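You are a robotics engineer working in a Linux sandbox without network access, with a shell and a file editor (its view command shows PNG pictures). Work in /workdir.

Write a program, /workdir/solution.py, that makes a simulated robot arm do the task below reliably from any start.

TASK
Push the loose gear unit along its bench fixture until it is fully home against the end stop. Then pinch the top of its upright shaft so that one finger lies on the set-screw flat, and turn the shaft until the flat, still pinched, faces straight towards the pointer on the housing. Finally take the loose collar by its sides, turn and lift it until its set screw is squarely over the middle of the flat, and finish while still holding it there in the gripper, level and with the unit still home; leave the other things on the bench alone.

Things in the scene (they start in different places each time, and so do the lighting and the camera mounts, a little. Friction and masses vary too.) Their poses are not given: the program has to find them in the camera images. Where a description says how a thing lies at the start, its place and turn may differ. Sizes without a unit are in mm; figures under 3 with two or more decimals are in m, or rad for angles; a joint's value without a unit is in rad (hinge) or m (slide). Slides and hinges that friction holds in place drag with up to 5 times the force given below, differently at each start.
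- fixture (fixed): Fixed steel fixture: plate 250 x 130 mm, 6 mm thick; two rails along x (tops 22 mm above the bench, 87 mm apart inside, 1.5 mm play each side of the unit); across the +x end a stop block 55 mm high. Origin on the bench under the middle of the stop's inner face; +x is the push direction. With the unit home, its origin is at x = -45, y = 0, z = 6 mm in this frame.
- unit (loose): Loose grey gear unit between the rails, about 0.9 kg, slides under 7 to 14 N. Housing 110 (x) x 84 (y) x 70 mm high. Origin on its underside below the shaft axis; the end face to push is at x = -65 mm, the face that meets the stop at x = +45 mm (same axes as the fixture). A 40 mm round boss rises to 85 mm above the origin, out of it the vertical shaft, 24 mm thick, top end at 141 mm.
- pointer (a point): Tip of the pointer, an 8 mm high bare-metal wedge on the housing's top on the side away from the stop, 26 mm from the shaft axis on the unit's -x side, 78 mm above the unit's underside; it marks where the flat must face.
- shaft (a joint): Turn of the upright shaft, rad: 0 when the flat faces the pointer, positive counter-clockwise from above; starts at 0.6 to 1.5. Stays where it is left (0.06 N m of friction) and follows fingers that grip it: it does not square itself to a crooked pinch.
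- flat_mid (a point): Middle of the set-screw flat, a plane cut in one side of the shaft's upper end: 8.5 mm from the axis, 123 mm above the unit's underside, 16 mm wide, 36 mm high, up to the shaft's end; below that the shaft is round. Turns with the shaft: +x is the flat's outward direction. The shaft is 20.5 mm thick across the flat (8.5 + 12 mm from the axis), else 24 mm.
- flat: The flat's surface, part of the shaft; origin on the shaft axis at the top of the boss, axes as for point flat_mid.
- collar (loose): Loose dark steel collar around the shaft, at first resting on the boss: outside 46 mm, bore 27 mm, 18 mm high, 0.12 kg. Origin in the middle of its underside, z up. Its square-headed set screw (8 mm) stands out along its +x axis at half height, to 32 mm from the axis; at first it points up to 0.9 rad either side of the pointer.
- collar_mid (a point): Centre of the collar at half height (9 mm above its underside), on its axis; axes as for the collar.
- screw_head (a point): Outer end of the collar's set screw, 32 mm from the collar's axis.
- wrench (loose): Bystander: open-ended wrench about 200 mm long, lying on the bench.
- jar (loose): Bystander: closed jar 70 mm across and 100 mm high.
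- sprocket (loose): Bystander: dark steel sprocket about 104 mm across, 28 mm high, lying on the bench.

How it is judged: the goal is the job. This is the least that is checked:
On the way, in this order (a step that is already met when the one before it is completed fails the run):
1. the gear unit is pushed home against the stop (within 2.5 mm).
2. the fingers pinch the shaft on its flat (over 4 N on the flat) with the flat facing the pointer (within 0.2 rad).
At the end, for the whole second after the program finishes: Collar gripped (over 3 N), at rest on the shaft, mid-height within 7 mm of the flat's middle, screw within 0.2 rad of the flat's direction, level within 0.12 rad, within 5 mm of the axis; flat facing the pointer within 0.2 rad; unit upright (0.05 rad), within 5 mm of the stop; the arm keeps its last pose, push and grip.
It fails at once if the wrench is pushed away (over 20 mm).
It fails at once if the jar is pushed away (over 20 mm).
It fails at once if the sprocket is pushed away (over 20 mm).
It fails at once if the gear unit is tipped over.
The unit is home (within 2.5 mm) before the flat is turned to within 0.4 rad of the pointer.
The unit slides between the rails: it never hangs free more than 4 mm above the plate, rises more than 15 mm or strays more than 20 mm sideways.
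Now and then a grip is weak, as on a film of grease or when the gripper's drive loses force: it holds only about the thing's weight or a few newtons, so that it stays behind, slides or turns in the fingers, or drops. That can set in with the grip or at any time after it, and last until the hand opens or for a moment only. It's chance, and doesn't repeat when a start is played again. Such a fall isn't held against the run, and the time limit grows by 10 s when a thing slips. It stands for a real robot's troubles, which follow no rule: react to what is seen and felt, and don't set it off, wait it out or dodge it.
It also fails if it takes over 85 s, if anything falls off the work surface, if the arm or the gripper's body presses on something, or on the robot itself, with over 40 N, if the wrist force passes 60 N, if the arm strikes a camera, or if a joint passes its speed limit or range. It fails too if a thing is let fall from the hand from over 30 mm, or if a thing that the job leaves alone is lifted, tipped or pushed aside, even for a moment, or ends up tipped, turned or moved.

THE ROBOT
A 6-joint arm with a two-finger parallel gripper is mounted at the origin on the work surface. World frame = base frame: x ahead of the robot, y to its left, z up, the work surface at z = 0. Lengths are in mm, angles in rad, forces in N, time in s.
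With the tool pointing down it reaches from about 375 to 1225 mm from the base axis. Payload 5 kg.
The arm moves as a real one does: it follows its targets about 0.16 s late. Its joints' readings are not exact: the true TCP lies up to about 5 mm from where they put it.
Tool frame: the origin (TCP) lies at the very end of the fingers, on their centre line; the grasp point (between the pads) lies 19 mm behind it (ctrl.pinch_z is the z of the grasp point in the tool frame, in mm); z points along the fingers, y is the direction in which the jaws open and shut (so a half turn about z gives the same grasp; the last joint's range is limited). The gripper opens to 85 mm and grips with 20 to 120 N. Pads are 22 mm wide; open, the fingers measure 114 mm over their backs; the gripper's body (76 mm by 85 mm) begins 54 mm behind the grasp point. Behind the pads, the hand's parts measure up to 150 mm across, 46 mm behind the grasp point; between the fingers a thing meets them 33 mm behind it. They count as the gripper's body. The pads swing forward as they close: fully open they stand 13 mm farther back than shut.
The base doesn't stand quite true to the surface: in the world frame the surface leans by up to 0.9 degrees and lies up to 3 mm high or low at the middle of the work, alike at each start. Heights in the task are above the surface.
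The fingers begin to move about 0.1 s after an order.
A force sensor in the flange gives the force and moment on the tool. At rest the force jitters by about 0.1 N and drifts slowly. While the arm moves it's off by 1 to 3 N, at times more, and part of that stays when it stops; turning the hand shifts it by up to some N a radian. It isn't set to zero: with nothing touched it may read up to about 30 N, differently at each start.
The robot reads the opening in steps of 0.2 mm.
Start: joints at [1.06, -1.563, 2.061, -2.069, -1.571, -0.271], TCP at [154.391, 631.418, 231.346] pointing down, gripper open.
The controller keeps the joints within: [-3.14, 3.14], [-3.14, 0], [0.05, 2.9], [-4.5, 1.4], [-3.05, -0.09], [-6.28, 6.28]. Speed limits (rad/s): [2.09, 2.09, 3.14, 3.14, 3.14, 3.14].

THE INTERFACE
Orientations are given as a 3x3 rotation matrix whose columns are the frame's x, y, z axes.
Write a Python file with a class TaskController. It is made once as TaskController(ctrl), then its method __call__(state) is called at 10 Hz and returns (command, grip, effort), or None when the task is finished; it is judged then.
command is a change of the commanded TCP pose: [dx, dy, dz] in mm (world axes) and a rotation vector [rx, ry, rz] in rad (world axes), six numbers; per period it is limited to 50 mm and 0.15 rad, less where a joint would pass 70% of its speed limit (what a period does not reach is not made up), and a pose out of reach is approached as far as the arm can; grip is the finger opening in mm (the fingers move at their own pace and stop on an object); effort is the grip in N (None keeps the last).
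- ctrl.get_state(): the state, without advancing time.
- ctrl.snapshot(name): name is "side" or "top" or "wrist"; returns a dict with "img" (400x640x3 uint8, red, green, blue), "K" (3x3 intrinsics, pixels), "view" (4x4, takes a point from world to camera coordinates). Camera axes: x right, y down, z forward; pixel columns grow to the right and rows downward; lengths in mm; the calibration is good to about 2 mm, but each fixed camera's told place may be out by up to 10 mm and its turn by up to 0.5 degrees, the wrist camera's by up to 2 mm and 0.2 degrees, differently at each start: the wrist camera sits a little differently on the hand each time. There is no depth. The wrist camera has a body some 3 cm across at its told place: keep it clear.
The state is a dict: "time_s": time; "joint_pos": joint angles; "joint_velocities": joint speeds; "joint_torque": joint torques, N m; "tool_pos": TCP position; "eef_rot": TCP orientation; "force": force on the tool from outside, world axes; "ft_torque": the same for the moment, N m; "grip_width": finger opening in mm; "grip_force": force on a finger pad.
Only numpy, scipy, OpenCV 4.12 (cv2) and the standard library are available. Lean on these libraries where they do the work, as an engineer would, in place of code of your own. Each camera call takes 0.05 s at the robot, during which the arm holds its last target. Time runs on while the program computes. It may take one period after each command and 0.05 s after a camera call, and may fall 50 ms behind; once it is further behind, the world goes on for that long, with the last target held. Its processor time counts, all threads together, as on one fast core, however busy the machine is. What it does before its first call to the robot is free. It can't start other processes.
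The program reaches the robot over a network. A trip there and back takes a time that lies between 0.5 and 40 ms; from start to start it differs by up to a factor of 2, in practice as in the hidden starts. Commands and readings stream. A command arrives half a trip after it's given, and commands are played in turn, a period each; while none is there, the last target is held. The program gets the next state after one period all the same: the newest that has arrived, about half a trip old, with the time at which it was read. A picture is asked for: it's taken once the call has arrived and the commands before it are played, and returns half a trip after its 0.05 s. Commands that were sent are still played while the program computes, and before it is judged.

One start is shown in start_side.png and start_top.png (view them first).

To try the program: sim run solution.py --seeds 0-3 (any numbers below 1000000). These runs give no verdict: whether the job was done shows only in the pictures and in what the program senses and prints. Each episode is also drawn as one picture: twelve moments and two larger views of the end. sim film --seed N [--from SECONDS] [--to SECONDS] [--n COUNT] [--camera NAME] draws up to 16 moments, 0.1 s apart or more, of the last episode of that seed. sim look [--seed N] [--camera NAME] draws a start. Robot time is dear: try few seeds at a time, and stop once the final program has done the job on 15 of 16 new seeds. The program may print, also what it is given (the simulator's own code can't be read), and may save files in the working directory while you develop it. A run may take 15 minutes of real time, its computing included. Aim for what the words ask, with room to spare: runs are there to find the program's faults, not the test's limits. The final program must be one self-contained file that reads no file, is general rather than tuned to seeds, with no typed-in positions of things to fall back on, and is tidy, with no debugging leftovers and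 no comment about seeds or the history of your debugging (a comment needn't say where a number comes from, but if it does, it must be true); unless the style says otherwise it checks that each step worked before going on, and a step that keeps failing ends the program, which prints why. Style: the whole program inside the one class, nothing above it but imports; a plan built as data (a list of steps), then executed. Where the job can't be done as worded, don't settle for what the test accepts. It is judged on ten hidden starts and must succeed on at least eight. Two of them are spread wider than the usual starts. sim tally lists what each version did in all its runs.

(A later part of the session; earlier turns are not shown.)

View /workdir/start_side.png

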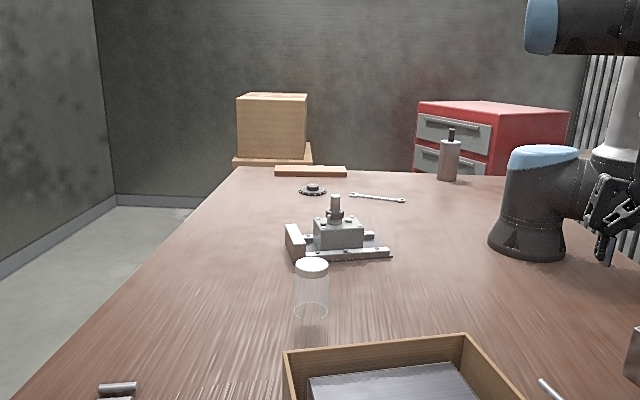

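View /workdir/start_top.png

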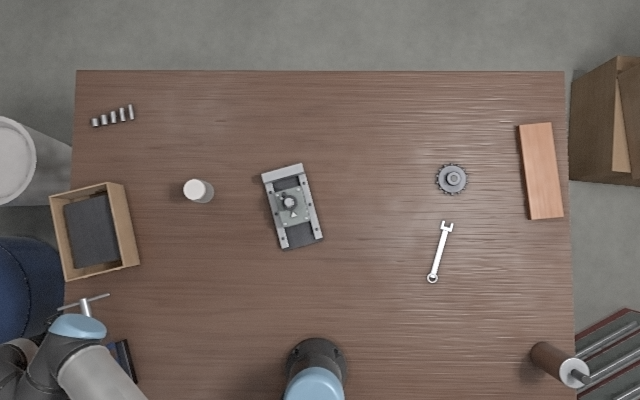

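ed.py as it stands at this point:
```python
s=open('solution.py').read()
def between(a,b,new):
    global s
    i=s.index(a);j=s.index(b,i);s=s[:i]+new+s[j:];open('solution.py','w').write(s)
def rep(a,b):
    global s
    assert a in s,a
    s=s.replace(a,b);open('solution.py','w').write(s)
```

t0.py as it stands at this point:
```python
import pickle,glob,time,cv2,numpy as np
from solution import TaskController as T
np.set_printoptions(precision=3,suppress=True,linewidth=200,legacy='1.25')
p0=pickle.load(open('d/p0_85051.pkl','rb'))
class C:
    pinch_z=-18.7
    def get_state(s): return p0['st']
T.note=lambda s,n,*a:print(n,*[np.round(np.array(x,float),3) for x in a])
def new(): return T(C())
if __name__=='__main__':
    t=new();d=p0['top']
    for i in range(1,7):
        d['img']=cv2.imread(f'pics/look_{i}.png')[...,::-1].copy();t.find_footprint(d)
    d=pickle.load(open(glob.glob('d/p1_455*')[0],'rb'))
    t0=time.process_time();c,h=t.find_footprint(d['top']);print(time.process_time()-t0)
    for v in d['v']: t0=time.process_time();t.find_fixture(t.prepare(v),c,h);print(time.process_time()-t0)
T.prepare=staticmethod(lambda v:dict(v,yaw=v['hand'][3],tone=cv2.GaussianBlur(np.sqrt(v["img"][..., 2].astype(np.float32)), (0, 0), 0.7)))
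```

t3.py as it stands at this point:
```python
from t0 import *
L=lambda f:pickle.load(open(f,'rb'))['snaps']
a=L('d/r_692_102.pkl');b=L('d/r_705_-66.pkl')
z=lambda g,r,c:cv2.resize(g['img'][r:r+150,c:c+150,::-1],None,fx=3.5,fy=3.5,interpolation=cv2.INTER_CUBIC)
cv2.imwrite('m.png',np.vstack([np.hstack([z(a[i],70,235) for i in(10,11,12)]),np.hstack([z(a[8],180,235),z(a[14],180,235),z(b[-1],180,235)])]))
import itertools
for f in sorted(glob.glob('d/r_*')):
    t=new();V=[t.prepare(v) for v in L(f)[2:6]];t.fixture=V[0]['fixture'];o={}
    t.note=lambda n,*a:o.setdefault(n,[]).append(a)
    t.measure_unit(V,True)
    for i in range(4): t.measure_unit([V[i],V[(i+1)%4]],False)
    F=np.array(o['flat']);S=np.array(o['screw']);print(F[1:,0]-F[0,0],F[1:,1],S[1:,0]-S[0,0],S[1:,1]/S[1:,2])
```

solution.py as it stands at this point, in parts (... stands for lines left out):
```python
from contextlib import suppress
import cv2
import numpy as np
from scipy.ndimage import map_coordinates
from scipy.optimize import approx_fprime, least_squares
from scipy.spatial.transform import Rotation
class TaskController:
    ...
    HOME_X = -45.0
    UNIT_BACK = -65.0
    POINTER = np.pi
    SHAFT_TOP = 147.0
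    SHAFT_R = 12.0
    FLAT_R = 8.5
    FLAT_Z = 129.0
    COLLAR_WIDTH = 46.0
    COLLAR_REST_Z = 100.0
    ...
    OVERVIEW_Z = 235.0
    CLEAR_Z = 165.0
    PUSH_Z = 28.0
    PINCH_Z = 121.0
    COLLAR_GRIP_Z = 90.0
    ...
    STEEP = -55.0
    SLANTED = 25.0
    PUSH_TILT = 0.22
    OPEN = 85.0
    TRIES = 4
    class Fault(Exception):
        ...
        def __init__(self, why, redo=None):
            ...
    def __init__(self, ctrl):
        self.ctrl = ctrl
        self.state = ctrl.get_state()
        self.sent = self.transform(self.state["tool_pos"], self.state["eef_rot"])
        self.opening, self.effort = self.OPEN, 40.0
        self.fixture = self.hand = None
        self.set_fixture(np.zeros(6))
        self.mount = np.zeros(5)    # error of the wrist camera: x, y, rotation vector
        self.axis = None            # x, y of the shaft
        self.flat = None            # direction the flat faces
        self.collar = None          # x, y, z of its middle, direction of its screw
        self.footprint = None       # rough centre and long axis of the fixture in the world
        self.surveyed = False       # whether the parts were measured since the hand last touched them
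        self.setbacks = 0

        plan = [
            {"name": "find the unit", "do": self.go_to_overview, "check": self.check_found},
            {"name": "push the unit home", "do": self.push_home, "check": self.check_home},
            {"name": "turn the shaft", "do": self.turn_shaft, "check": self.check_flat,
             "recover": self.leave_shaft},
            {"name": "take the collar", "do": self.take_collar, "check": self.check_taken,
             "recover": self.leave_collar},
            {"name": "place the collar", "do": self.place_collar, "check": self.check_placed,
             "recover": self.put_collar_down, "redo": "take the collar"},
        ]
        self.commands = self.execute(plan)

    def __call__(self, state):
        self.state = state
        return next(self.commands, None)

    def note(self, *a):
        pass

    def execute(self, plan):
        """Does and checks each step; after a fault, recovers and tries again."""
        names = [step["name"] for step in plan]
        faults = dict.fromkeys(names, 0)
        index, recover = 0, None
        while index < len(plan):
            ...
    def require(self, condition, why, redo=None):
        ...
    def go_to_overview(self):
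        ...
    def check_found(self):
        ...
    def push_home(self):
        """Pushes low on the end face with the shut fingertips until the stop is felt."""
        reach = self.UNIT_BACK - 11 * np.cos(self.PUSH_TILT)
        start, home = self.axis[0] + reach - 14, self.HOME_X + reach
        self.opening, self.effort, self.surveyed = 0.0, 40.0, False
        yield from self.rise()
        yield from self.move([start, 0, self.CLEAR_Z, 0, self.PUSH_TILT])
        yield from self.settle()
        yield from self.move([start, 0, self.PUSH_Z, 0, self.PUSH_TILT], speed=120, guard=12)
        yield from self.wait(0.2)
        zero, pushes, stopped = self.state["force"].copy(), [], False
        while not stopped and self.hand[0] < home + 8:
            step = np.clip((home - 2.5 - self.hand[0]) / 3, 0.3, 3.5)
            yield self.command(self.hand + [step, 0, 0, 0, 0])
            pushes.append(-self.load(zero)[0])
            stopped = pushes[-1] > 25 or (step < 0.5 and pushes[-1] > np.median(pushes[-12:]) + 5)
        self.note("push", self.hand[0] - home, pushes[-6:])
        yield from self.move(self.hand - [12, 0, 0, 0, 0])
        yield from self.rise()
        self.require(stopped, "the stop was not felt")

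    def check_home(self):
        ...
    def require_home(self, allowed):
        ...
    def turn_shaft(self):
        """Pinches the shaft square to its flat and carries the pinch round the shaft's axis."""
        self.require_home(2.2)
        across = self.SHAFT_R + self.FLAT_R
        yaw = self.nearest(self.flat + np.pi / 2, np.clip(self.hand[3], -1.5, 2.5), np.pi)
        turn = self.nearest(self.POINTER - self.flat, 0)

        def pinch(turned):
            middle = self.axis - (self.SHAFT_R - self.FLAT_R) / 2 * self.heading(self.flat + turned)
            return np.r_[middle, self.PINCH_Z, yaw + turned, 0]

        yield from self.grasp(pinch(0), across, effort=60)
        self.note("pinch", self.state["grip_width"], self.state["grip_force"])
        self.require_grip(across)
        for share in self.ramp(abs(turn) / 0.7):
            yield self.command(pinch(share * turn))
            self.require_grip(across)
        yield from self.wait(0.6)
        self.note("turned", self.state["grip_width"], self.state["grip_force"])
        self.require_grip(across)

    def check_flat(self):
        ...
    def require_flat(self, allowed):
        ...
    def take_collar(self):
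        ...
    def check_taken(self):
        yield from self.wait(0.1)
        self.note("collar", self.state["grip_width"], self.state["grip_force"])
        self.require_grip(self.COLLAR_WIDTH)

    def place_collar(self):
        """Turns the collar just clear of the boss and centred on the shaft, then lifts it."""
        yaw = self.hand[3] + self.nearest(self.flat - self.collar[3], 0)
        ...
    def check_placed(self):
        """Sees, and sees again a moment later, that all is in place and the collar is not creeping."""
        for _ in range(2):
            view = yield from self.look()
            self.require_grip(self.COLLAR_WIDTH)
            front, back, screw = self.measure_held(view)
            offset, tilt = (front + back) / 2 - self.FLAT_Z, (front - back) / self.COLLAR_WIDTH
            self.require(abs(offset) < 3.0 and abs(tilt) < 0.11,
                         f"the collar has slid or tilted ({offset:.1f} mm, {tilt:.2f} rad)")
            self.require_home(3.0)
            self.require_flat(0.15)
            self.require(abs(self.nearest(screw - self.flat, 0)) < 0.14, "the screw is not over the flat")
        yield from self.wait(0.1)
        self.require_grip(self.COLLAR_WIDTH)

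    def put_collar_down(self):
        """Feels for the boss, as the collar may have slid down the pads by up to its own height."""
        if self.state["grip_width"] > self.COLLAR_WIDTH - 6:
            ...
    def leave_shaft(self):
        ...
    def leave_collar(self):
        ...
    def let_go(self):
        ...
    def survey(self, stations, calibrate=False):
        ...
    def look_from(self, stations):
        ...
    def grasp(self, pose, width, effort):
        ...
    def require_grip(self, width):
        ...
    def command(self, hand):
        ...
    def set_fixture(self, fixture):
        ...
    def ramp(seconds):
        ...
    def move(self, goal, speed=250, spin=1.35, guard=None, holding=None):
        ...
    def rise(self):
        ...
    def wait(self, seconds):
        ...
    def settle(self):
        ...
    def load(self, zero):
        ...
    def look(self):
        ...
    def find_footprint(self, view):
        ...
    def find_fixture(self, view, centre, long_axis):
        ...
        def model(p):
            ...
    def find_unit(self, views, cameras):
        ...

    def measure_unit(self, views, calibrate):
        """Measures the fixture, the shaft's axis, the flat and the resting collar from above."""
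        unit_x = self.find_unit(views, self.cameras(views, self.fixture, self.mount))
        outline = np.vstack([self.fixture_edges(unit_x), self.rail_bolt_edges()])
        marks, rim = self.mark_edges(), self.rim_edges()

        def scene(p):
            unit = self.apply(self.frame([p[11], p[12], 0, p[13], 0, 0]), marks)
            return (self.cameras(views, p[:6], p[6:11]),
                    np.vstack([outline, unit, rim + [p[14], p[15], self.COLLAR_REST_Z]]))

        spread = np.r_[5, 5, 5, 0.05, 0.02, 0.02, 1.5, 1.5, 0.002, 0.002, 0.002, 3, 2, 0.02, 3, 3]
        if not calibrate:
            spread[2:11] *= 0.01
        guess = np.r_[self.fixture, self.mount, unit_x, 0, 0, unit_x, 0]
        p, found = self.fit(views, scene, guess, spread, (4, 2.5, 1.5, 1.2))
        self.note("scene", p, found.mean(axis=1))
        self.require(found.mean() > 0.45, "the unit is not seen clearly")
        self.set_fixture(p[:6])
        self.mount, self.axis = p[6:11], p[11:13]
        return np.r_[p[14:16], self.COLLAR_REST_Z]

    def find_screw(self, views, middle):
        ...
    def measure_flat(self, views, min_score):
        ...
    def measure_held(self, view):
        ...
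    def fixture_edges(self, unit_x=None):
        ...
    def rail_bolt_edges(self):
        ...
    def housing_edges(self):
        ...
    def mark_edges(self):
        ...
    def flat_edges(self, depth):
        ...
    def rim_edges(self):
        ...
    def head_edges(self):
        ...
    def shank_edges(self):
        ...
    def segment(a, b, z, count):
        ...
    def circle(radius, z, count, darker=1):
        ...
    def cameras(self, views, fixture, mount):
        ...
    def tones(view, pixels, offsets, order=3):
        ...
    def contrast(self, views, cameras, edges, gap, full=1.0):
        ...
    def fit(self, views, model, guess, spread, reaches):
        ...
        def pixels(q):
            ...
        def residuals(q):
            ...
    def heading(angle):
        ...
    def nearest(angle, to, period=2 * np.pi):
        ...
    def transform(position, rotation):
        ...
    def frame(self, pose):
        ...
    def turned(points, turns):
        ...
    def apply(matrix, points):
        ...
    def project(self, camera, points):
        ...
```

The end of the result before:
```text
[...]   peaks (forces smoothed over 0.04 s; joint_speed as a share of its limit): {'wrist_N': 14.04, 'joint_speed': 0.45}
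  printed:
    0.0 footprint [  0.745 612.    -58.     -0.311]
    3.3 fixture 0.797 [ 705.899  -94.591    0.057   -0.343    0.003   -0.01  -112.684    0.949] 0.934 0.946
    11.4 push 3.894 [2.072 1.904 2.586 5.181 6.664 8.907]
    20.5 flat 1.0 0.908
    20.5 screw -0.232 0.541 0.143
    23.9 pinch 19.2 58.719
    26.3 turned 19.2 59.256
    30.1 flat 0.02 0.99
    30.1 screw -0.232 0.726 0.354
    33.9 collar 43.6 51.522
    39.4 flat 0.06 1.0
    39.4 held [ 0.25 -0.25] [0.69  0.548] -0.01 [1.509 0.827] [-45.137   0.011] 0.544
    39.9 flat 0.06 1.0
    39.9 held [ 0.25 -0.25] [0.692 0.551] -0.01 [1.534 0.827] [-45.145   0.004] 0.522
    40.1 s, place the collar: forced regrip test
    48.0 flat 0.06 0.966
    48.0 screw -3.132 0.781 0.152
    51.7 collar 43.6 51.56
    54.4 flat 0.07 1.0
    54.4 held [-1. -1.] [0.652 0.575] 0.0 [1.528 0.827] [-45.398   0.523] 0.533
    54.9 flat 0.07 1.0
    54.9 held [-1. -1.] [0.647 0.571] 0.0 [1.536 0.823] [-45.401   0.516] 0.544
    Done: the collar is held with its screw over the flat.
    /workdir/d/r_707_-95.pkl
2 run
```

```bash
cd /workdir; cp solution.py with_notes.py; python3 - <<'E'
import ed
from ed import rep
rep("    def note(self, *a):\n        pass\n\n","")
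ed.s='\n'.join(l for l in ed.s.split('\n') if 'self.note(' not in l)
rep('''        yield from self.wait(0.1)
        self.require_grip(self.COLLAR_WIDTH)

    def put_''','''        yield from self.wait(0.1)
        self.require_grip(self.COLLAR_WIDTH)
        print(f"Unit {self.HOME_X - self.axis[0]:.1f} mm off the stop, "
              f"flat {self.nearest(self.flat - self.POINTER, 0):+.2f} rad, screw {skew:+.2f} rad, "
              f"collar height {offset:+.1f} mm, tilt {tilt:+.2f} rad, grip {self.state['grip_force']:.0f} N.")

    def put_''')
rep('''            self.require(abs(self.nearest(screw - self.flat, 0)) < 0.14, "the screw is not over the flat")''','''            skew = self.nearest(screw - self.flat, 0)
            self.require(abs(skew) < 0.12, f"the screw is {skew:.2f} rad off the flat")''')
rep('''"""Measures the fixture, the shaft's axis, the flat and the resting collar from above."""''','''"""Refines the fixture, the shaft's axis and, if asked, the camera mount; returns the collar's middle."""''')
rep('''        def scene(p):
''','''        def scene(p):
            """Parameters: fixture pose (6), camera mount (5), unit x, y, yaw, collar x, y."""
''')
rep("        self.setbacks = 0\n","        self.setbacks = 0           # faults so far, in all steps\n")
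rep("""        self.sent = self.transform(self.state["tool_pos"], self.state["eef_rot"])
""","""        self.sent = self.transform(self.state["tool_pos"], self.state["eef_rot"])  # target, in the world
""")
E
cat solution.py; sim run solution.py --seeds 100-103
```

```text
from contextlib import suppress

import cv2
import numpy as np
from scipy.ndimage import map_coordinates
from scipy.optimize import approx_fprime, least_squares
from scipy.spatial.transform import Rotation


class TaskController:
    """Pushes the gear unit home, turns the flat to the pointer and holds the collar over it.

    Places and angles (mm, rad) are in the fixture's frame unless said otherwise.
    A hand pose is (x, y, z, yaw, tilt); the wrist camera is on the side the yaw points to.
    A body pose is (x, y, z, yaw, pitch, roll).
    An edge is a pair of points: one on an outline and one 1 mm further on its darker side.
    Methods that take robot time are generators, which yield one command a period.
    """

    # The parts
    HOME_X = -45.0
    UNIT_BACK = -65.0
    POINTER = np.pi
    SHAFT_TOP = 147.0
    SHAFT_R = 12.0
    FLAT_R = 8.5
    FLAT_Z = 129.0
    COLLAR_WIDTH = 46.0
    COLLAR_REST_Z = 100.0

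    # Heights of the fingertips
    OVERVIEW_Z = 235.0
    CLEAR_Z = 165.0
    PUSH_Z = 28.0
    PINCH_Z = 121.0
    COLLAR_GRIP_Z = 90.0

    # Stand-off of the hand from the shaft, towards the camera's side, for a view
    STEEP = -55.0
    SLANTED = 25.0

    PUSH_TILT = 0.22
    OPEN = 85.0
    TRIES = 4

    class Fault(Exception):
        """A step did not work; redo names an earlier step whose work has come undone."""

        def __init__(self, why, redo=None):
            super().__init__(why)
            self.redo = redo

    def __init__(self, ctrl):
        self.ctrl = ctrl
        self.state = ctrl.get_state()
        self.sent = self.transform(self.state["tool_pos"], self.state["eef_rot"])  # target, in the world
        self.opening, self.effort = self.OPEN, 40.0
        self.fixture = self.hand = None
        self.set_fixture(np.zeros(6))
        self.mount = np.zeros(5)    # error of the wrist camera: x, y, rotation vector
        self.axis = None            # x, y of the shaft
        self.flat = None            # direction the flat faces
        self.collar = None          # x, y, z of its middle, direction of its screw
        self.footprint = None       # rough centre and long axis of the fixture in the world
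        self.surveyed = False       # whether the parts were measured since the hand last touched them
        self.setbacks = 0           # faults so far, in all steps

        plan = [
            {"name": "find the unit", "do": self.go_to_overview, "check": self.check_found},
            {"name": "push the unit home", "do": self.push_home, "check": self.check_home},
            {"name": "turn the shaft", "do": self.turn_shaft, "check": self.check_flat,
             "recover": self.leave_shaft},
            {"name": "take the collar", "do": self.take_collar, "check": self.check_taken,
             "recover": self.leave_collar},
            {"name": "place the collar", "do": self.place_collar, "check": self.check_placed,
             "recover": self.put_collar_down, "redo": "take the collar"},
        ]
        self.commands = self.execute(plan)

    def __call__(self, state):
        self.state = state
        return next(self.commands, None)

    def execute(self, plan):
        """Does and checks each step; after a fault, recovers and tries again."""
        names = [step["name"] for step in plan]
        faults = dict.fromkeys(names, 0)
        index, recover = 0, None
        while index < len(plan):
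            step = plan[index]
            try:
                if recover:
                    yield from recover()
                yield from step["do"]()
                yield from step["check"]()
                index, recover = index + 1, None
            except self.Fault as fault:
                faults[step["name"]] += 1
                self.setbacks += 1
                print(f"{self.state['time_s']:.1f} s, {step['name']}: {fault}")
                if faults[step["name"]] == self.TRIES:
                    print(f"Giving up: could not {step['name']} in {self.TRIES} tries.")
                    return
                index = names.index(fault.redo or step.get("redo", step["name"]))
                recover = step.get("recover")
        print("Done: the collar is held with its screw over the flat.")

    def require(self, condition, why, redo=None):
        if not condition:
            raise self.Fault(why, redo)

    # ---------------------------------------------------------------- steps

    def go_to_overview(self):
        """Brings the wrist camera over the fixture, as placed by the top camera."""
        self.set_fixture(np.zeros(6))
        self.footprint = self.find_footprint(self.ctrl.snapshot("top"))
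        centre, yaw = self.footprint
        yield from self.move([*(centre - 35 * self.heading(yaw)), self.OVERVIEW_Z, yaw, 0], speed=400)

    def check_found(self):
        self.find_fixture((yield from self.look()), *self.footprint)

    def push_home(self):
        """Pushes low on the end face with the shut fingertips until the stop is felt."""
        reach = self.UNIT_BACK - 11 * np.cos(self.PUSH_TILT)
        start, home = self.axis[0] + reach - 14, self.HOME_X + reach
        self.opening, self.effort, self.surveyed = 0.0, 40.0, False
        yield from self.rise()
        yield from self.move([start, 0, self.CLEAR_Z, 0, self.PUSH_TILT])
        yield from self.settle()
        yield from self.move([start, 0, self.PUSH_Z, 0, self.PUSH_TILT], speed=120, guard=12)
        yield from self.wait(0.2)
        zero, pushes, stopped = self.state["force"].copy(), [], False
        while not stopped and self.hand[0] < home + 8:
            step = np.clip((home - 2.5 - self.hand[0]) / 3, 0.3, 3.5)
            yield self.command(self.hand + [step, 0, 0, 0, 0])
            pushes.append(-self.load(zero)[0])
            stopped = pushes[-1] > 25 or (step < 0.5 and pushes[-1] > np.median(pushes[-12:]) + 5)
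        yield from self.move(self.hand - [12, 0, 0, 0, 0])
        yield from self.rise()
        self.require(stopped, "the stop was not felt")

    def check_home(self):
        """Looks from all round, which also shows how the camera sits on the hand."""
        yield from self.survey([(k * np.pi / 2, self.STEEP) for k in (-1, 0, 1, 2)], calibrate=True)
        self.require_home(1.8)

    def require_home(self, allowed):
        gap = self.HOME_X - self.axis[0]
        self.require(gap < allowed, f"the unit is {gap:.1f} mm off the stop", "push the unit home")

    def turn_shaft(self):
        """Pinches the shaft square to its flat and carries the pinch round the shaft's axis."""
        self.require_home(2.2)
        across = self.SHAFT_R + self.FLAT_R
        yaw = self.nearest(self.flat + np.pi / 2, np.clip(self.hand[3], -1.5, 2.5), np.pi)
        turn = self.nearest(self.POINTER - self.flat, 0)

        def pinch(turned):
            middle = self.axis - (self.SHAFT_R - self.FLAT_R) / 2 * self.heading(self.flat + turned)
            return np.r_[middle, self.PINCH_Z, yaw + turned, 0]

        yield from self.grasp(pinch(0), across, effort=60)
        self.require_grip(across)
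        for share in self.ramp(abs(turn) / 0.7):
            yield self.command(pinch(share * turn))
            self.require_grip(across)
        yield from self.wait(0.6)
        self.require_grip(across)

    def check_flat(self):
        yield from self.leave_shaft()
        self.require_flat(0.08)

    def require_flat(self, allowed):
        error = self.nearest(self.flat - self.POINTER, 0)
        self.require(abs(error) < allowed, f"the flat is {error:.2f} rad off the pointer", "turn the shaft")

    def take_collar(self):
        """Grips the collar with its screw midway between the fingers, under the camera."""
        self.require_home(2.2)
        self.require_flat(0.11)
        yaw = self.nearest(self.collar[3], np.clip(self.hand[3], -1, 1))
        yield from self.grasp([*self.collar[:2], self.COLLAR_GRIP_Z, yaw, 0], self.COLLAR_WIDTH, effort=50)

    def check_taken(self):
        yield from self.wait(0.1)
        self.require_grip(self.COLLAR_WIDTH)

    def place_collar(self):
        """Turns the collar just clear of the boss and centred on the shaft, then lifts it."""
        yaw = self.hand[3] + self.nearest(self.flat - self.collar[3], 0)
        low, high = self.hand[2] + 5, self.hand[2] + self.FLAT_Z - self.collar[2]
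        yield from self.move([*self.axis, low, self.hand[3], 0], speed=25, holding=self.COLLAR_WIDTH)
        yield from self.move([*self.axis, low, yaw, 0], spin=1.0, holding=self.COLLAR_WIDTH)
        yield from self.move([*self.axis, high, yaw, 0], speed=25, guard=8, holding=self.COLLAR_WIDTH)

    def check_placed(self):
        """Sees, and sees again a moment later, that all is in place and the collar is not creeping."""
        for _ in range(2):
            view = yield from self.look()
            self.require_grip(self.COLLAR_WIDTH)
            front, back, screw = self.measure_held(view)
            offset, tilt = (front + back) / 2 - self.FLAT_Z, (front - back) / self.COLLAR_WIDTH
            self.require(abs(offset) < 3.0 and abs(tilt) < 0.11,
                         f"the collar has slid or tilted ({offset:.1f} mm, {tilt:.2f} rad)")
            self.require_home(3.0)
            self.require_flat(0.15)
            skew = self.nearest(screw - self.flat, 0)
            self.require(abs(skew) < 0.12, f"the screw is {skew:.2f} rad off the flat")
        yield from self.wait(0.1)
        self.require_grip(self.COLLAR_WIDTH)
        print(f"Unit {self.HOME_X - self.axis[0]:.1f} mm off the stop, "
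              f"flat {self.nearest(self.flat - self.POINTER, 0):+.2f} rad, screw {skew:+.2f} rad, "
              f"collar height {offset:+.1f} mm, tilt {tilt:+.2f} rad, grip {self.state['grip_force']:.0f} N.")

    def put_collar_down(self):
        """Feels for the boss, as the collar may have slid down the pads by up to its own height."""
        if self.state["grip_width"] > self.COLLAR_WIDTH - 6:
            near = min(self.hand[2], self.COLLAR_GRIP_Z + 20)
            yield from self.move([*self.hand[:2], near, *self.hand[3:]], speed=30)
            with suppress(self.Fault):
                yield from self.move([*self.hand[:2], self.COLLAR_GRIP_Z + 1, *self.hand[3:]], speed=6, guard=6)
        yield from self.leave_collar()

    def leave_shaft(self):
        """Lets go and looks from behind the flat, where its edge shows against the dark collar."""
        yield from self.let_go()
        if not self.surveyed:
            behind = self.nearest(self.flat + np.pi, 0)
            first = behind if abs(behind) > 0.8 else np.copysign(0.8, self.hand[3])
            yield from self.survey([(first, self.STEEP), (0, self.STEEP)])

    def leave_collar(self):
        """Lets go and looks from the side on which the screw was left."""
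        yield from self.let_go()
        if not self.surveyed:
            yaw = self.hand[3]
            yield from self.survey([(yaw - np.copysign(0.7, yaw), self.STEEP), (yaw, self.SLANTED)])

    def let_go(self):
        if self.hand[2] < self.CLEAR_Z - 10:
            self.opening = min(self.state["grip_width"] + 24, self.OPEN)
            yield from self.wait(0.5)
            yield from self.rise()

    def survey(self, stations, calibrate=False):
        """Measures all the parts. Over the pointer, the screw may show only in slanted views."""
        views = yield from self.look_from(stations)
        middle = self.measure_unit(views, calibrate)
        self.require(self.measure_flat(views, 0.35), "the flat is not seen clearly")
        screw = self.find_screw(views, middle)
        if screw is None:
            side = np.copysign(1, self.hand[3])
            views = yield from self.look_from([(side * (self.POINTER + off), self.SLANTED) for off in (-0.4, 0.4)])
            screw = self.find_screw(views, middle)
        self.require(screw is not None, "the set screw is not seen clearly")
        self.collar, self.surveyed = np.r_[middle, screw], True

    def look_from(self, stations):
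        """Takes a view from each (yaw, stand-off); the yaws differ a little after each setback."""
        self.opening = self.OPEN
        views = []
        for yaw, stand_off in stations:
            yaw += 0.2 * np.sin(2 * self.setbacks)
            yield from self.move([*([self.HOME_X, 0] + stand_off * self.heading(yaw)), self.CLEAR_Z, yaw, 0])
            views.append((yield from self.look()))
        return views

    def grasp(self, pose, width, effort):
        """Comes down round a thing of the given width and closes on it gently.

        The fingers are not ordered fully shut, so they can't seize the shaft if the collar escapes.
        """
        self.opening, self.effort, self.surveyed = width + 18, effort, False
        yield from self.move([*pose[:2], self.CLEAR_Z, *pose[3:]])
        yield from self.move(pose, speed=60, guard=12)
        for margin in (6, 6, 4.5, 3, 2, 1, 0, -1, -2, -12):
            self.opening = width + margin
            yield from self.wait(0.1)
        yield from self.wait(0.4)

    def require_grip(self, width):
        """A firm, square grip reads a little under the thing's width, as the pads give."""
        opening, force = self.state["grip_width"], self.state["grip_force"]
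        self.require(width - 4 < opening < width and force > self.effort / 2,
                     f"poor grip ({opening:.1f} mm, {force:.1f} N)")

    # --------------------------------------------------------------- motion

    def command(self, hand):
        """The command that takes the target to the given hand pose."""
        self.hand = np.array(hand, float)
        turn = Rotation.from_euler("ZYX", [hand[3], -hand[4], np.pi])
        pose = self.frame(self.fixture) @ self.transform(hand[:3], turn.as_matrix())
        change = np.r_[pose[:3, 3] - self.sent[:3, 3],
                       Rotation.from_matrix(pose[:3, :3] @ self.sent[:3, :3].T).as_rotvec()]
        self.sent = pose
        return change, self.opening, self.effort

    def set_fixture(self, fixture):
        """Takes a new pose of the fixture in the world and restates the upright hand in it."""
        self.fixture = np.array(fixture, float)
        pose = np.linalg.inv(self.frame(self.fixture)) @ self.sent
        yaw = self.nearest(np.arctan2(pose[1, 0], pose[0, 0]),
                           self.state["joint_pos"][0] - self.state["joint_pos"][5] - fixture[3])
        self.hand = np.r_[pose[:3, 3], yaw, 0]

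    @staticmethod
    def ramp(seconds):
        """Share of a move that is done after each period, with a soft start and end."""
        periods = max(int(np.ceil(10 * seconds)), 1)
        return np.cumsum(np.convolve(np.ones(periods) / periods, np.ones(4) / 4))

    def move(self, goal, speed=250, spin=1.35, guard=None, holding=None):
        """Moves in a line; a fault if the force grows by guard or a held thing of that width is lost."""
        start, way, zero = self.hand, np.asarray(goal, float) - self.hand, self.state["force"].copy()
< truncated lines 319-397 >
..., 4.0)
            best = max(best, (score.max(), *(pose[:3] + shifts[score.argmax()]), *pose[3:]))
        fixture = np.array(best[1:])
        unit_x = self.find_unit([view], self.cameras([view], fixture, self.mount))
        outline = self.fixture_edges(unit_x)

        def model(p):
            return self.cameras([view], p[:6], self.mount), np.vstack([unit + [p[6], p[7], 0], outline])

        p, found = self.fit([view], model, np.r_[fixture, unit_x, 0],
                            [10, 10, 5, 0.1, 0.005, 0.005, 10, 1], (5, 3, 2))
        self.require(min(found.mean(), found[:, :len(unit)].mean()) > 0.5, "the fixture and unit are not seen")
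        self.set_fixture(p[:6])
        self.axis = p[6:8]

    def find_unit(self, views, cameras):
        places = np.arange(-200.0, self.HOME_X + 8)
        edges = self.housing_edges() + np.outer(places, [1, 0, 0])[:, None, None]
        return places[self.contrast(views, cameras, edges, 2.0).argmax()]

    def measure_unit(self, views, calibrate):
        """Refines the fixture, the shaft's axis and, if asked, the camera mount; returns the collar's middle."""
        unit_x = self.find_unit(views, self.cameras(views, self.fixture, self.mount))
        outline = np.vstack([self.fixture_edges(unit_x), self.rail_bolt_edges()])
        marks, rim = self.mark_edges(), self.rim_edges()

        def scene(p):
            """Parameters: fixture pose (6), camera mount (5), unit x, y, yaw, collar x, y."""
            unit = self.apply(self.frame([p[11], p[12], 0, p[13], 0, 0]), marks)
            return (self.cameras(views, p[:6], p[6:11]),
                    np.vstack([outline, unit, rim + [p[14], p[15], self.COLLAR_REST_Z]]))

        spread = np.r_[5, 5, 5, 0.05, 0.02, 0.02, 1.5, 1.5, 0.002, 0.002, 0.002, 3, 2, 0.02, 3, 3]
        if not calibrate:
            spread[2:11] *= 0.01
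        guess = np.r_[self.fixture, self.mount, unit_x, 0, 0, unit_x, 0]
        p, found = self.fit(views, scene, guess, spread, (4, 2.5, 1.5, 1.2))
        self.require(found.mean() > 0.45, "the unit is not seen clearly")
        self.set_fixture(p[:6])
        self.mount, self.axis = p[6:11], p[11:13]
        return np.r_[p[14:16], self.COLLAR_REST_Z]

    def find_screw(self, views, middle):
        """Direction of the resting collar's screw, or None unless one direction stands out."""
        turns = np.arange(-np.pi, np.pi, 0.01)
        edges = self.turned(np.vstack([self.head_edges(), self.shank_edges()]), turns) + middle
        score = self.contrast(views, self.cameras(views, self.fixture, self.mount), edges, 0.7, 1.5)
        best = turns[score.argmax()]
        rival = score[abs(self.nearest(turns - best, 0)) > 0.2].max()
        return best if score.max() > max(rival, 0.15) + 0.15 else None

    def measure_flat(self, views, min_score):
        """Updates the flat's direction from the straight edge of the shaft's end; False if not seen.

        The edge is chamfered, so its distance from the axis is left free in each view. Seen only
        from the front, glints on the chamfer skew it, and only a large change is believed.
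        """
        cameras, top = self.cameras(views, self.fixture, self.mount), np.r_[self.axis, self.SHAFT_TOP]
        lines = np.array([self.flat_edges(depth) for depth in self.FLAT_R + np.arange(-2, 0.9, 0.2)])
        turns = np.arange(-np.pi, np.pi, 0.05)
        score = self.contrast(views, cameras, self.turned(lines[3:12:4], turns) + top, 0.8).max(axis=1)
        if score.max() < min_score:
            return False
        turns = turns[score.argmax()] + np.arange(-0.25, 0.25, 0.01)
        edges = self.turned(lines, turns) + top
        sharpness = sum(self.contrast([{"tone": (view["tone"] / 16) ** 4}], [camera], edges, 0.4).max(axis=1)
                        for view, camera in zip(views, cameras))
        flat = turns[sharpness.argmax()]
        from_behind = any(np.cos(view["yaw"] - flat) < -0.3 for view in views)
        if from_behind or abs(self.nearest(flat - self.flat, 0)) > 0.17:
            self.flat = flat
        return True

    def measure_held(self, view):
        """Height of the held collar as told by its front and by its back, and its screw's direction.

        Also updates the unit's place and the flat's direction where they show clearly.
        """
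        views, cameras = [view], self.cameras([view], self.fixture, self.mount)
        lower, upper = self.circle(22.2, -8, 32, -1), self.rim_edges()
        front = lower[(lower[:, 0, 0] > 13) & (abs(lower[:, 0, 1]) > 6)]
        back = upper[upper[:, 0, 0] < -17]
        heights = np.arange(self.COLLAR_REST_Z - 3, self.FLAT_Z + 6, 0.25)
        middles = np.c_[np.tile(self.hand[:2], (len(heights), 1)), heights][:, None, None]
        scores = [self.contrast(views, cameras, self.turned(arc, [self.hand[3]]) + middles, 0.8, 4.0)
                  for arc in (front, back)]
        front_z, back_z = heights[np.argmax(scores, axis=1)]
        self.require(scores[0].max() > 0.12, "the collar is not seen in the hand")
        if scores[1].max() < 0.2:
            back_z = front_z

        turns = self.hand[3] + np.arange(-0.9, 0.9, 0.01)
        head, shank = [self.turned(edges, turns) + [*self.hand[:2], front_z]
                       for edges in (self.head_edges(), self.shank_edges())]
        sides = [abs(self.contrast(views, cameras, side, 0.6)) for side in np.array_split(head, 3, axis=1)]
        score = np.mean(sides, axis=0) + self.contrast(views, cameras, shank, 1.0, 2.0)

        marks = self.mark_edges()
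        axis, found = self.fit(views, lambda q: (cameras, marks + [*q, 0]), self.axis, [3, 3], (4, 1.5))
        if found.mean() > 0.4:
            self.axis = axis
        self.measure_flat(views, 0.85)
        return front_z, back_z, turns[score.argmax()]

    # -------------------------------------------------- outlines of the parts

    def fixture_edges(self, unit_x=None):
        """Tops of the stop and the rails, less what a unit at unit_x may hide."""
        inner = self.segment((-205, 43.9), (-10, 43.9), 22, 24)
        if unit_x is not None:
            inner = inner[abs(inner[:, 0, 0] - (unit_x - 10)) > 75]
        left = np.vstack([self.segment((29.3, 4), (29.3, 62), 55, 8), self.segment((25, 64.5), (3, 64.5), 55, 4),
                          self.segment((-5, 65.3), (-205, 65.3), 22, 24),
                          self.segment((-210, 62), (-210, 46), 22, 5), inner])
        return np.vstack([left, left * [1, -1, 1]])

    def rail_bolt_edges(self):
        return np.vstack([self.circle(5, 25, 10, -1) + [x, y, 0] for x in (-30, -100, -180) for y in (-54.5, 54.5)])

    def housing_edges(self):
        """The unit's boldest edges: the ends of the housing and the rim of the resting collar."""
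        return np.vstack([self.segment((self.UNIT_BACK, 32), (self.UNIT_BACK, -32), 76, 12),
                          self.segment((45, -32), (45, 32), 76, 12),
                          self.rim_edges() + [0, 0, self.COLLAR_REST_Z]])

    def mark_edges(self):
        """The unit's finer edges: cover bolts, pointer and the shaft's chamfered end."""
        return np.vstack([*[self.circle(4.7, 80.5, 10) + [x, y, 0] for x in (-55, 35) for y in (-33, 33)],
                          self.segment((-27.6, 1), (-40.4, 9), 84, 6), self.segment((-42, 8), (-42, -8), 84, 6),
                          self.segment((-40.4, -9), (-27.6, -1), 84, 6), self.circle(11.4, self.SHAFT_TOP, 32)])

    def flat_edges(self, depth):
        """Upper edge of the flat, from the middle of the shaft's end."""
        return self.segment((depth, -6.5), (depth, 6.5), 0, 14)

    def rim_edges(self):
        """Upper rim of the collar, from its middle."""
        return self.circle(22.7, 9, 32, -1)

    def head_edges(self):
        """Upper face of the set screw's head, from the collar's middle."""
        return np.vstack([self.segment((27, -4), (31, -4), 4, 5), self.segment((32, -3), (32, 3), 4, 5),
                          self.segment((31, 4), (27, 4), 4, 5)])

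    def shank_edges(self):
        """Sides of the set screw's shank, from the collar's middle."""
        return np.vstack([self.segment((23, -2.8), (25, -2.8), 0, 4), self.segment((25, 2.8), (23, 2.8), 0, 4)])

    @staticmethod
    def segment(a, b, z, count):
        """Edges along a level line from a to b that is darker on its right."""
        points = np.linspace([*a, z], [*b, z], count)
        right = np.array([b[1] - a[1], a[0] - b[0], 0])
        return np.stack([points, points + right / np.linalg.norm(right)], axis=1)

    @staticmethod
    def circle(radius, z, count, darker=1):
        """Edges round a level circle that is darker outside (1) or inside (-1)."""
        angles = np.linspace(0, 2 * np.pi, count, endpoint=False)
        spokes = np.c_[np.cos(angles), np.sin(angles), np.zeros(count)]
        return np.stack([radius * spokes, (radius + darker) * spokes], axis=1) + [0, 0, z]

    # -------------------------------------------- matching outlines to images

    def cameras(self, views, fixture, mount):
        """Projection matrices from the fixture's frame to the pixels of wrist views."""
        error = self.transform([mount[0], mount[1], 0], Rotation.from_rotvec(mount[2:]).as_matrix())
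        frame = self.frame(fixture)
        return [view["K"] @ (error @ view["view"] @ frame)[:3] for view in views]

    @staticmethod
    def tones(view, pixels, offsets, order=3):
        """Tones across projected edges, at offsets in mm towards their darker side."""
        spots = pixels[..., :1, :] + np.diff(pixels, axis=-2) * np.asarray(offsets)[:, None]
        return map_coordinates(view["tone"], [spots[..., 1], spots[..., 0]], order=order, prefilter=False, cval=np.nan)

    def contrast(self, views, cameras, edges, gap, full=1.0):
        """How well each of many placements of an outline shows in the views, from -1 to 1.

        Tones are compared gap mm either side of each edge; falls beyond full count little more.
        """
        tones = np.array([self.tones(view, self.project(camera, edges), [-gap, gap], order=1)
                          for view, camera in zip(views, cameras)])
        return np.tanh(np.nan_to_num(tones[..., 0] - tones[..., 1]) / full).mean(axis=(0, -1))

    def fit(self, views, model, guess, spread, reaches):
        """Fits model(parameters) -> (cameras, edges) to the steepest fall in tone near each edge.

        The guess is trusted to within spread; each pass searches one of the reaches (mm).
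        Returns the parameters and, for each view, which of the edges were found.
        """
        guess, spread = np.array(guess, float), np.array(spread, float)

        def pixels(q):
            cameras, edges = model(guess + q * spread)
            return np.array([self.project(camera, edges) for camera in cameras])

        def residuals(q):
            return np.r_[(weight * np.sum((pixels(q)[:, :, 0] - seen) * across, axis=-1)).ravel(), q]

        q = np.zeros(len(guess))
        for reach in reaches:
            now = pixels(q)
            offsets = np.arange(-reach - 0.5, reach + 0.55, 0.1)
            tones = np.array([self.tones(view, edges, offsets) for view, edges in zip(views, now)])
            fall = np.nan_to_num(tones[..., :-10] - tones[..., 10:])
            peak = fall.argmax(axis=-1)
            found = (fall.max(axis=-1) > 0.3) & (peak > 0) & (peak < fall.shape[-1] - 1)
            across = now[:, :, 1] - now[:, :, 0]
            seen = now[:, :, 0] + across * offsets[peak + 5, None]
            weight = 2 * found * np.minimum(fall.max(axis=-1), 1) / np.linalg.norm(across, axis=-1)
            base, slope = residuals(q), approx_fprime(q, residuals, 1e-4)
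            q += least_squares(lambda step: base + slope @ step, np.zeros_like(q), lambda step: slope.copy(),
                               loss="soft_l1", ftol=1e-5).x
        return guess + q * spread, found & (np.linalg.norm(pixels(q)[:, :, 0] - seen, axis=-1) < 1.5)

    # ------------------------------------------------------------- geometry

    @staticmethod
    def heading(angle):
        return np.array([np.cos(angle), np.sin(angle)])

    @staticmethod
    def nearest(angle, to, period=2 * np.pi):
        """The angle plus the whole number of periods that brings it nearest to another."""
        return angle + period * np.round((to - angle) / period)

    @staticmethod
    def transform(position, rotation):
        matrix = np.eye(4)
        matrix[:3, :3], matrix[:3, 3] = rotation, position
        return matrix

    def frame(self, pose):
        return self.transform(pose[:3], Rotation.from_euler("zyx", pose[3:]).as_matrix())

    @staticmethod
    def turned(points, turns):
        """The points turned about z by each of the turns, along a new first axis."""
        rotations = Rotation.from_rotvec(np.outer(turns, [0, 0, 1])).as_matrix()
        return np.einsum("tij,...j->t...i", rotations, points)

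    @staticmethod
    def apply(matrix, points):
        return points @ matrix[:3, :3].T + matrix[:3, 3]

    def project(self, camera, points):
        rays = self.apply(camera, points)
        return rays[..., :2] / rays[..., 2:]
seed 100: ran (56.22 s, 0.62 s of it while the program computed)
  peaks (forces smoothed over 0.04 s; joint_speed as a share of its limit): {'wrist_N': 17.39, 'joint_speed': 0.45}
  printed:
    32.6 s, turn the shaft: the set screw is not seen clearly
    Unit 0.4 mm off the stop, flat +0.00 rad, screw +0.00 rad, collar height -0.8 mm, tilt +0.00 rad, grip 51 N.
    Done: the collar is held with its screw over the flat.
seed 101: ran (40.68 s, 0.61 s of it while the program computed)
  peaks (forces smoothed over 0.04 s; joint_speed as a share of its limit): {'wrist_N': 12.56, 'joint_speed': 0.46}
  printed:
    Unit -0.3 mm off the stop, flat +0.00 rad, screw +0.04 rad, collar height -0.6 mm, tilt +0.02 rad, grip 51 N.
    Done: the collar is held with its screw over the flat.
seed 102: ran (53.77 s, 0.64 s of it while the program computed)
  peaks (forces smoothed over 0.04 s; joint_speed as a share of its limit): {'wrist_N': 15.49, 'joint_speed': 0.46}
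  printed:
    37.3 s, place the collar: the screw is -0.89 rad off the flat
    Unit -0.3 mm off the stop, flat -0.02 rad, screw +0.03 rad, collar height -1.1 mm, tilt -0.01 rad, grip 51 N.
    Done: the collar is held with its screw over the flat.
seed 103: ran (41.12 s, 0.64 s of it while the program computed)
  peaks (forces smoothed over 0.04 s; joint_speed as a share of its limit): {'wrist_N': 12.94, 'joint_speed': 0.63}
  printed:
    Unit -0.3 mm off the stop, flat +0.00 rad, screw -0.01 rad, collar height -0.6 mm, tilt +0.01 rad, grip 51 N.
    Done: the collar is held with its screw over the flat.
seed 100 drawn, picture: /workdir/pics/film_19_100.png
seed 101 drawn, picture: /workdir/pics/film_19_101.png
seed 102 drawn, picture: /workdir/pics/film_19_102.png
seed 103 drawn, picture: /workdir/pics/film_19_103.png
4 run
```

```bash
cd /workdir; sim film --seed 102 --from 31 --to 37.3 --n 6 --camera wrist; cat with_notes.py tail.py > dev.py; (sim run dev.py --seeds 100-100; sim run dev.py --seeds 102-102) | grep -vE "picture|scene" | tee o.txt
cat > t3.py <<'E'
from t0 import *
import re
a,b=[pickle.load(open(f,'rb'))['snaps'] for f in re.findall(r'/workdir/d/\S+',open('o.txt').read())]
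z=lambda g,r,c:cv2.resize(g['img'][r:r+150,c:c+150,::-1],None,fx=2.8,fy=2.8,interpolation=cv2.INTER_CUBIC)
cv2.imwrite('m.png',np.vstack([np.hstack([z(a[i],70,235) for i in(2,3,4,5)]),np.hstack([z(a[6],70,235),z(a[7],70,235),z(a[-1],180,235),z(b[8],180,235)])]))
E
python3 t3.py
```

View /workdir/m.png

```text
picture: /workdir/pics/part_1_102.png
seed 100: ran (56.2 s, 0.61 s of it while the program computed)
  peaks (forces smoothed over 0.04 s; joint_speed as a share of its limit): {'wrist_N': 17.79, 'joint_speed': 0.45}
  printed:
    0.0 footprint [  0.806 558.    -52.     -0.311]
    3.2 fixture 0.733 [648.902 -67.661  -0.767  -0.335   0.014  -0.005 -81.071   0.009] 0.973 0.929
    9.9 push 2.404 [ 2.75   2.973  2.958  3.176  7.138 10.661]
    19.0 flat 0.78 0.972
    19.0 screw 0.878 0.379 0.134
    22.5 pinch 19.2 58.684
    24.6 turned 19.2 59.096
    28.3 flat 0.05 0.996
    28.3 screw 0.878 0.444 0.407
    32.6 screw 0.818 0.392 0.289
    32.6 s, turn the shaft: the set screw is not seen clearly
    36.6 flat 0.04 0.992
    36.6 screw 0.878 0.561 0.404
    40.6 pinch 19.2 58.54
    41.6 turned 19.2 58.883
    45.2 flat 0.0 0.994
    45.2 screw 0.878 0.579 0.384
    49.3 collar 43.6 51.38
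    54.2 flat 0.03 1.0
    54.2 held [-0.5 -0.5] [0.581 0.193] -0.01 [1.154 0.569] [-45.363  -0.55 ] 0.622
    54.7 flat 0.03 1.0
    54.7 held [-0.5 -0.5] [0.585 0.192] -0.01 [1.152 0.559] [-45.356  -0.553] 0.622
    Done: the collar is held with its screw over the flat.
    /workdir/d/r_650_-68.pkl
1 run
seed 102: ran (53.72 s, 0.59 s of it while the program computed)
  peaks (forces smoothed over 0.04 s; joint_speed as a share of its limit): {'wrist_N': 15.27, 'joint_speed': 0.46}
  printed:
    0.0 footprint [  0.781 552.     38.     -0.131]
    3.0 fixture 0.729 [629.722  16.573  -1.291  -0.155   0.003  -0.005 -91.611   0.631] 0.987 0.964
    9.5 push 1.2 [ 2.064  1.892  1.664  3.38   6.434 10.338]
    18.7 flat 0.84 0.982
    18.7 screw -0.712 0.556 0.105
    22.2 pinch 19.2 58.795
    24.3 turned 19.2 59.438
    28.1 flat -0.02 1.0
    28.1 screw -0.712 0.592 0.285
    32.2 collar 43.6 51.321
    37.3 flat 0.09 0.969
    37.3 held [ 1.5  -0.25] [0.658 0.236] -0.89 [0.856 0.83 ] [-44.528  -0.778] 0.567
    37.3 s, place the collar: the screw is not over the flat
    45.3 flat 0.01 0.998
    45.3 screw 3.128 0.725 0.259
    49.0 collar 43.6 50.56
    51.7 flat 0.11 0.925
    51.7 held [-1.25 -1.  ] [0.637 0.278] 0.03 [0.903 0.784] [-44.666  -0.225] 0.611
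    52.2 flat 0.12 0.923
    52.2 held [-1.25 -1.  ] [0.628 0.277] 0.03 [0.912 0.788] [-44.692  -0.233] 0.633
    Done: the collar is held with its screw over the flat.
    /workdir/d/r_628_16.pkl
1 run
```

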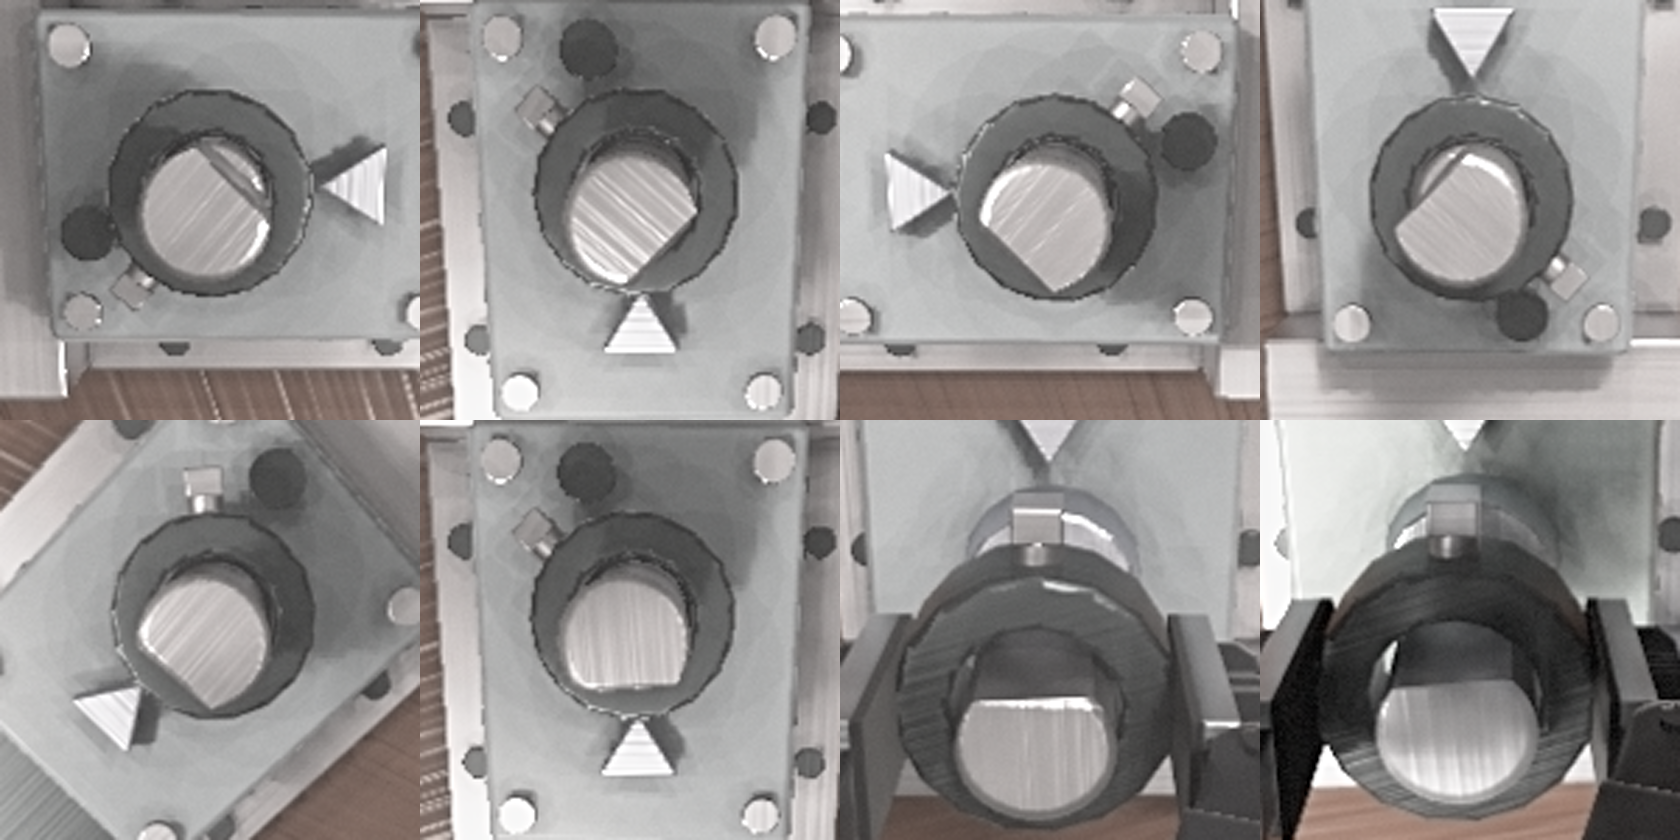

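```bash
cd /workdir; cat > t5.py <<'E'
from t0 import *
import with_notes
T.note=lambda *a:0
sets=[];held=[]
for f in sorted(glob.glob('d/r_*')):
    t=new();V=[t.prepare(v) for v in pickle.load(open(f,'rb'))['snaps'][2:]];t.fixture=V[0]['fixture'];out=[]
    for S,cal in((V[:4],1),(V[4:6],0)):
        if not S:continue
        m=t.measure_unit(S,cal);t.measure_flat(S,0);K=t.cameras(S,t.fixture,t.mount)
        if cal:tr=t.find_screw(S,m)
        sets.append((S,K,m,tr))
        u,v=np.meshgrid(*[np.arange(-4.5,4.5,.25)]*2);J=0
        for w,k in zip(S,K):
            c=t.axis-2*t.heading(t.flat)
            im=cv2.remap(w['tone'],t.project(k,np.dstack([u+c[0],v+c[1],u*0+147])).astype(np.float32),None,cv2.INTER_LANCZOS4)
            gy,gx=np.gradient(im);g=gx+1j*gy;J+=((g-g.mean())**2).sum()
        out.append(t.nearest(t.flat-(np.angle(J)/2+np.pi/2),0,np.pi))
    print(f,np.array(out))
    for w in V:
        if 115<w['hand'][2]<120: held.append(w)
turns=np.arange(-np.pi,np.pi,.01);H=t.head_edges();Sh=t.shank_edges()
def raw(S,K,E,gap):
    o=np.array([t.tones(v,t.project(k,E),[-gap,gap],1) for v,k in zip(S,K)]);return np.nan_to_num(o[...,0]-o[...,1])
for gap,full,sh,mode in [(.7,1.5,0,0),(.7,.7,0,0),(.5,.7,0,0),(.5,.7,.3,0),(.7,.7,.3,0),(.7,1.5,.3,0),(.7,1.5,0,1),(.5,.7,.3,1),(.7,1,.3,1)]:
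    M=[];B=[]
    for S,K,m,tr in sets:
        E=np.vstack([H,Sh]);E=E-sh*(E[:,1:]-E[:,:1])
        r=np.tanh(raw(S,K,t.turned(E,turns)+m,gap)/full).mean(0)
        parts=np.array([r[:,a:b].mean(1) for a,b in((0,5),(5,10),(10,15),(15,19),(19,23))])
        sc=r.mean(1) if mode==0 else np.sort(parts,0)[:3].mean(0)
        d=abs(t.nearest(turns-tr,0));M.append(sc[d<.06].max()-sc[d>.2].max());B.append(sc[d>.2].max())
    print(gap,full,sh,mode,np.sort(M)[:5],np.mean(M).round(2),np.max(B).round(2))
for w in held[::1]:
    t.fixture,t.mount,t.hand,t.axis,t.flat=w['fixture'],w['mount'],w['hand'],w['axis'],float(w['flat'])
    fz,bz,_=t.measure_held(w);K=t.cameras([w],t.fixture,t.mount);d=np.arange(-.5,.5,.01)
    head,shank=[t.turned(e,t.hand[3]+d)+[*t.hand[:2],fz] for e in(H,Sh)]
    sc=np.mean([abs(t.contrast([w],K,s,.6)) for s in np.array_split(head,3,axis=1)],0)+t.contrast([w],K,shank,1,2)
    print(w['fixture'][:2].round(),w['t'].__round__(1),d[sc.argmax()].round(2),sc[abs(d)<.1].max().round(2),sc[abs(d)>.12].max().round(2),end=' | ')
E
python3 t5.py
```

```text
d/r_555_76.pkl [ 0.014 -0.007]
d/r_566_-60.pkl [-0.     0.001]
d/r_571_226.pkl [-0.068 -0.05 ]
d/r_628_16.pkl [-0.07  -0.093]
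d/r_647_-38.pkl [0.014 0.022]
d/r_650_-68.pkl [-0.052  0.002]
d/r_665_111.pkl [-0.012 -0.011]
d/r_676_-19.pkl [0.004]
d/r_692_102.pkl [0.021 0.002]
d/r_705_-66.pkl [-0.101 -0.097]
d/r_706_-29.pkl [-0.074 -0.044]
d/r_707_-95.pkl [-0.03  -0.051]
0.7 1.5 0 0 [0.038 0.2   0.245 0.245 0.307] 0.45 0.47
0.7 0.7 0 0 [0.046 0.314 0.318 0.32  0.424] 0.54 0.55
0.5 0.7 0 0 [0.082 0.291 0.308 0.316 0.416] 0.53 0.51
0.5 0.7 0.3 0 [0.178 0.327 0.413 0.425 0.481] 0.58 0.53
0.7 0.7 0.3 0 [0.151 0.325 0.411 0.448 0.499] 0.59 0.57
0.7 1.5 0.3 0 [0.106 0.266 0.309 0.311 0.382] 0.49 0.47
0.7 1.5 0 1 [0.052 0.167 0.215 0.232 0.346] 0.46 0.37
0.5 0.7 0.3 1 [0.173 0.399 0.412 0.452 0.511] 0.65 0.4
0.7 1 0.3 1 [0.147 0.355 0.376 0.385 0.502] 0.63 0.41
[555.  76.] 37.5 0.0 0.94 0.72 | [566. -60.] 37.9 0.02 1.15 0.53 | [629.  16.] 37.3 0.0 0.83 0.42 | [628.  16.] 51.7 0.03 0.9 0.51 | [628.  16.] 52.2 0.03 0.91 0.51 | [646. -38.] 37.9 -0.01 1.04 0.45 | [646. -38.] 38.4 -0.01 1.03 0.45 | [647. -38.] 52.6 -0.01 1.29 0.48 | [647. -38.] 53.1 -0.01 1.3 0.46 | [650. -68.] 54.2 -0.01 1.15 0.47 | [650. -68.] 54.7 -0.01 1.15 0.48 | [665. 111.] 37.3 0.04 1.33 0.79 | [665. 111.] 37.8 0.02 1.33 0.79 | [665. 111.] 66.5 0.0 1.25 0.72 | [665. 111.] 67.0 0.0 1.23 0.73 | [692. 102.] 38.1 0.02 1.51 0.66 | [692. 102.] 38.6 0.02 1.51 0.66 | [692. 102.] 53.2 0.03 1.58 0.65 | [692. 102.] 53.7 0.03 1.57 0.64 | [705. -66.] 47.4 0.0 1.06 0.53 | [705. -66.] 47.9 0.0 1.06 0.53 | [705. -66.] 65.7 0.02 0.93 0.5 | [705. -66.] 66.1 0.01 0.93 0.5 | [708. -94.] 39.4 -0.01 1.51 0.77 | [708. -94.] 39.9 -0.01 1.53 0.77 | [707. -95.] 54.4 0.0 1.53 0.74 | [707. -95.] 54.9 0.0 1.54 0.76 |
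```

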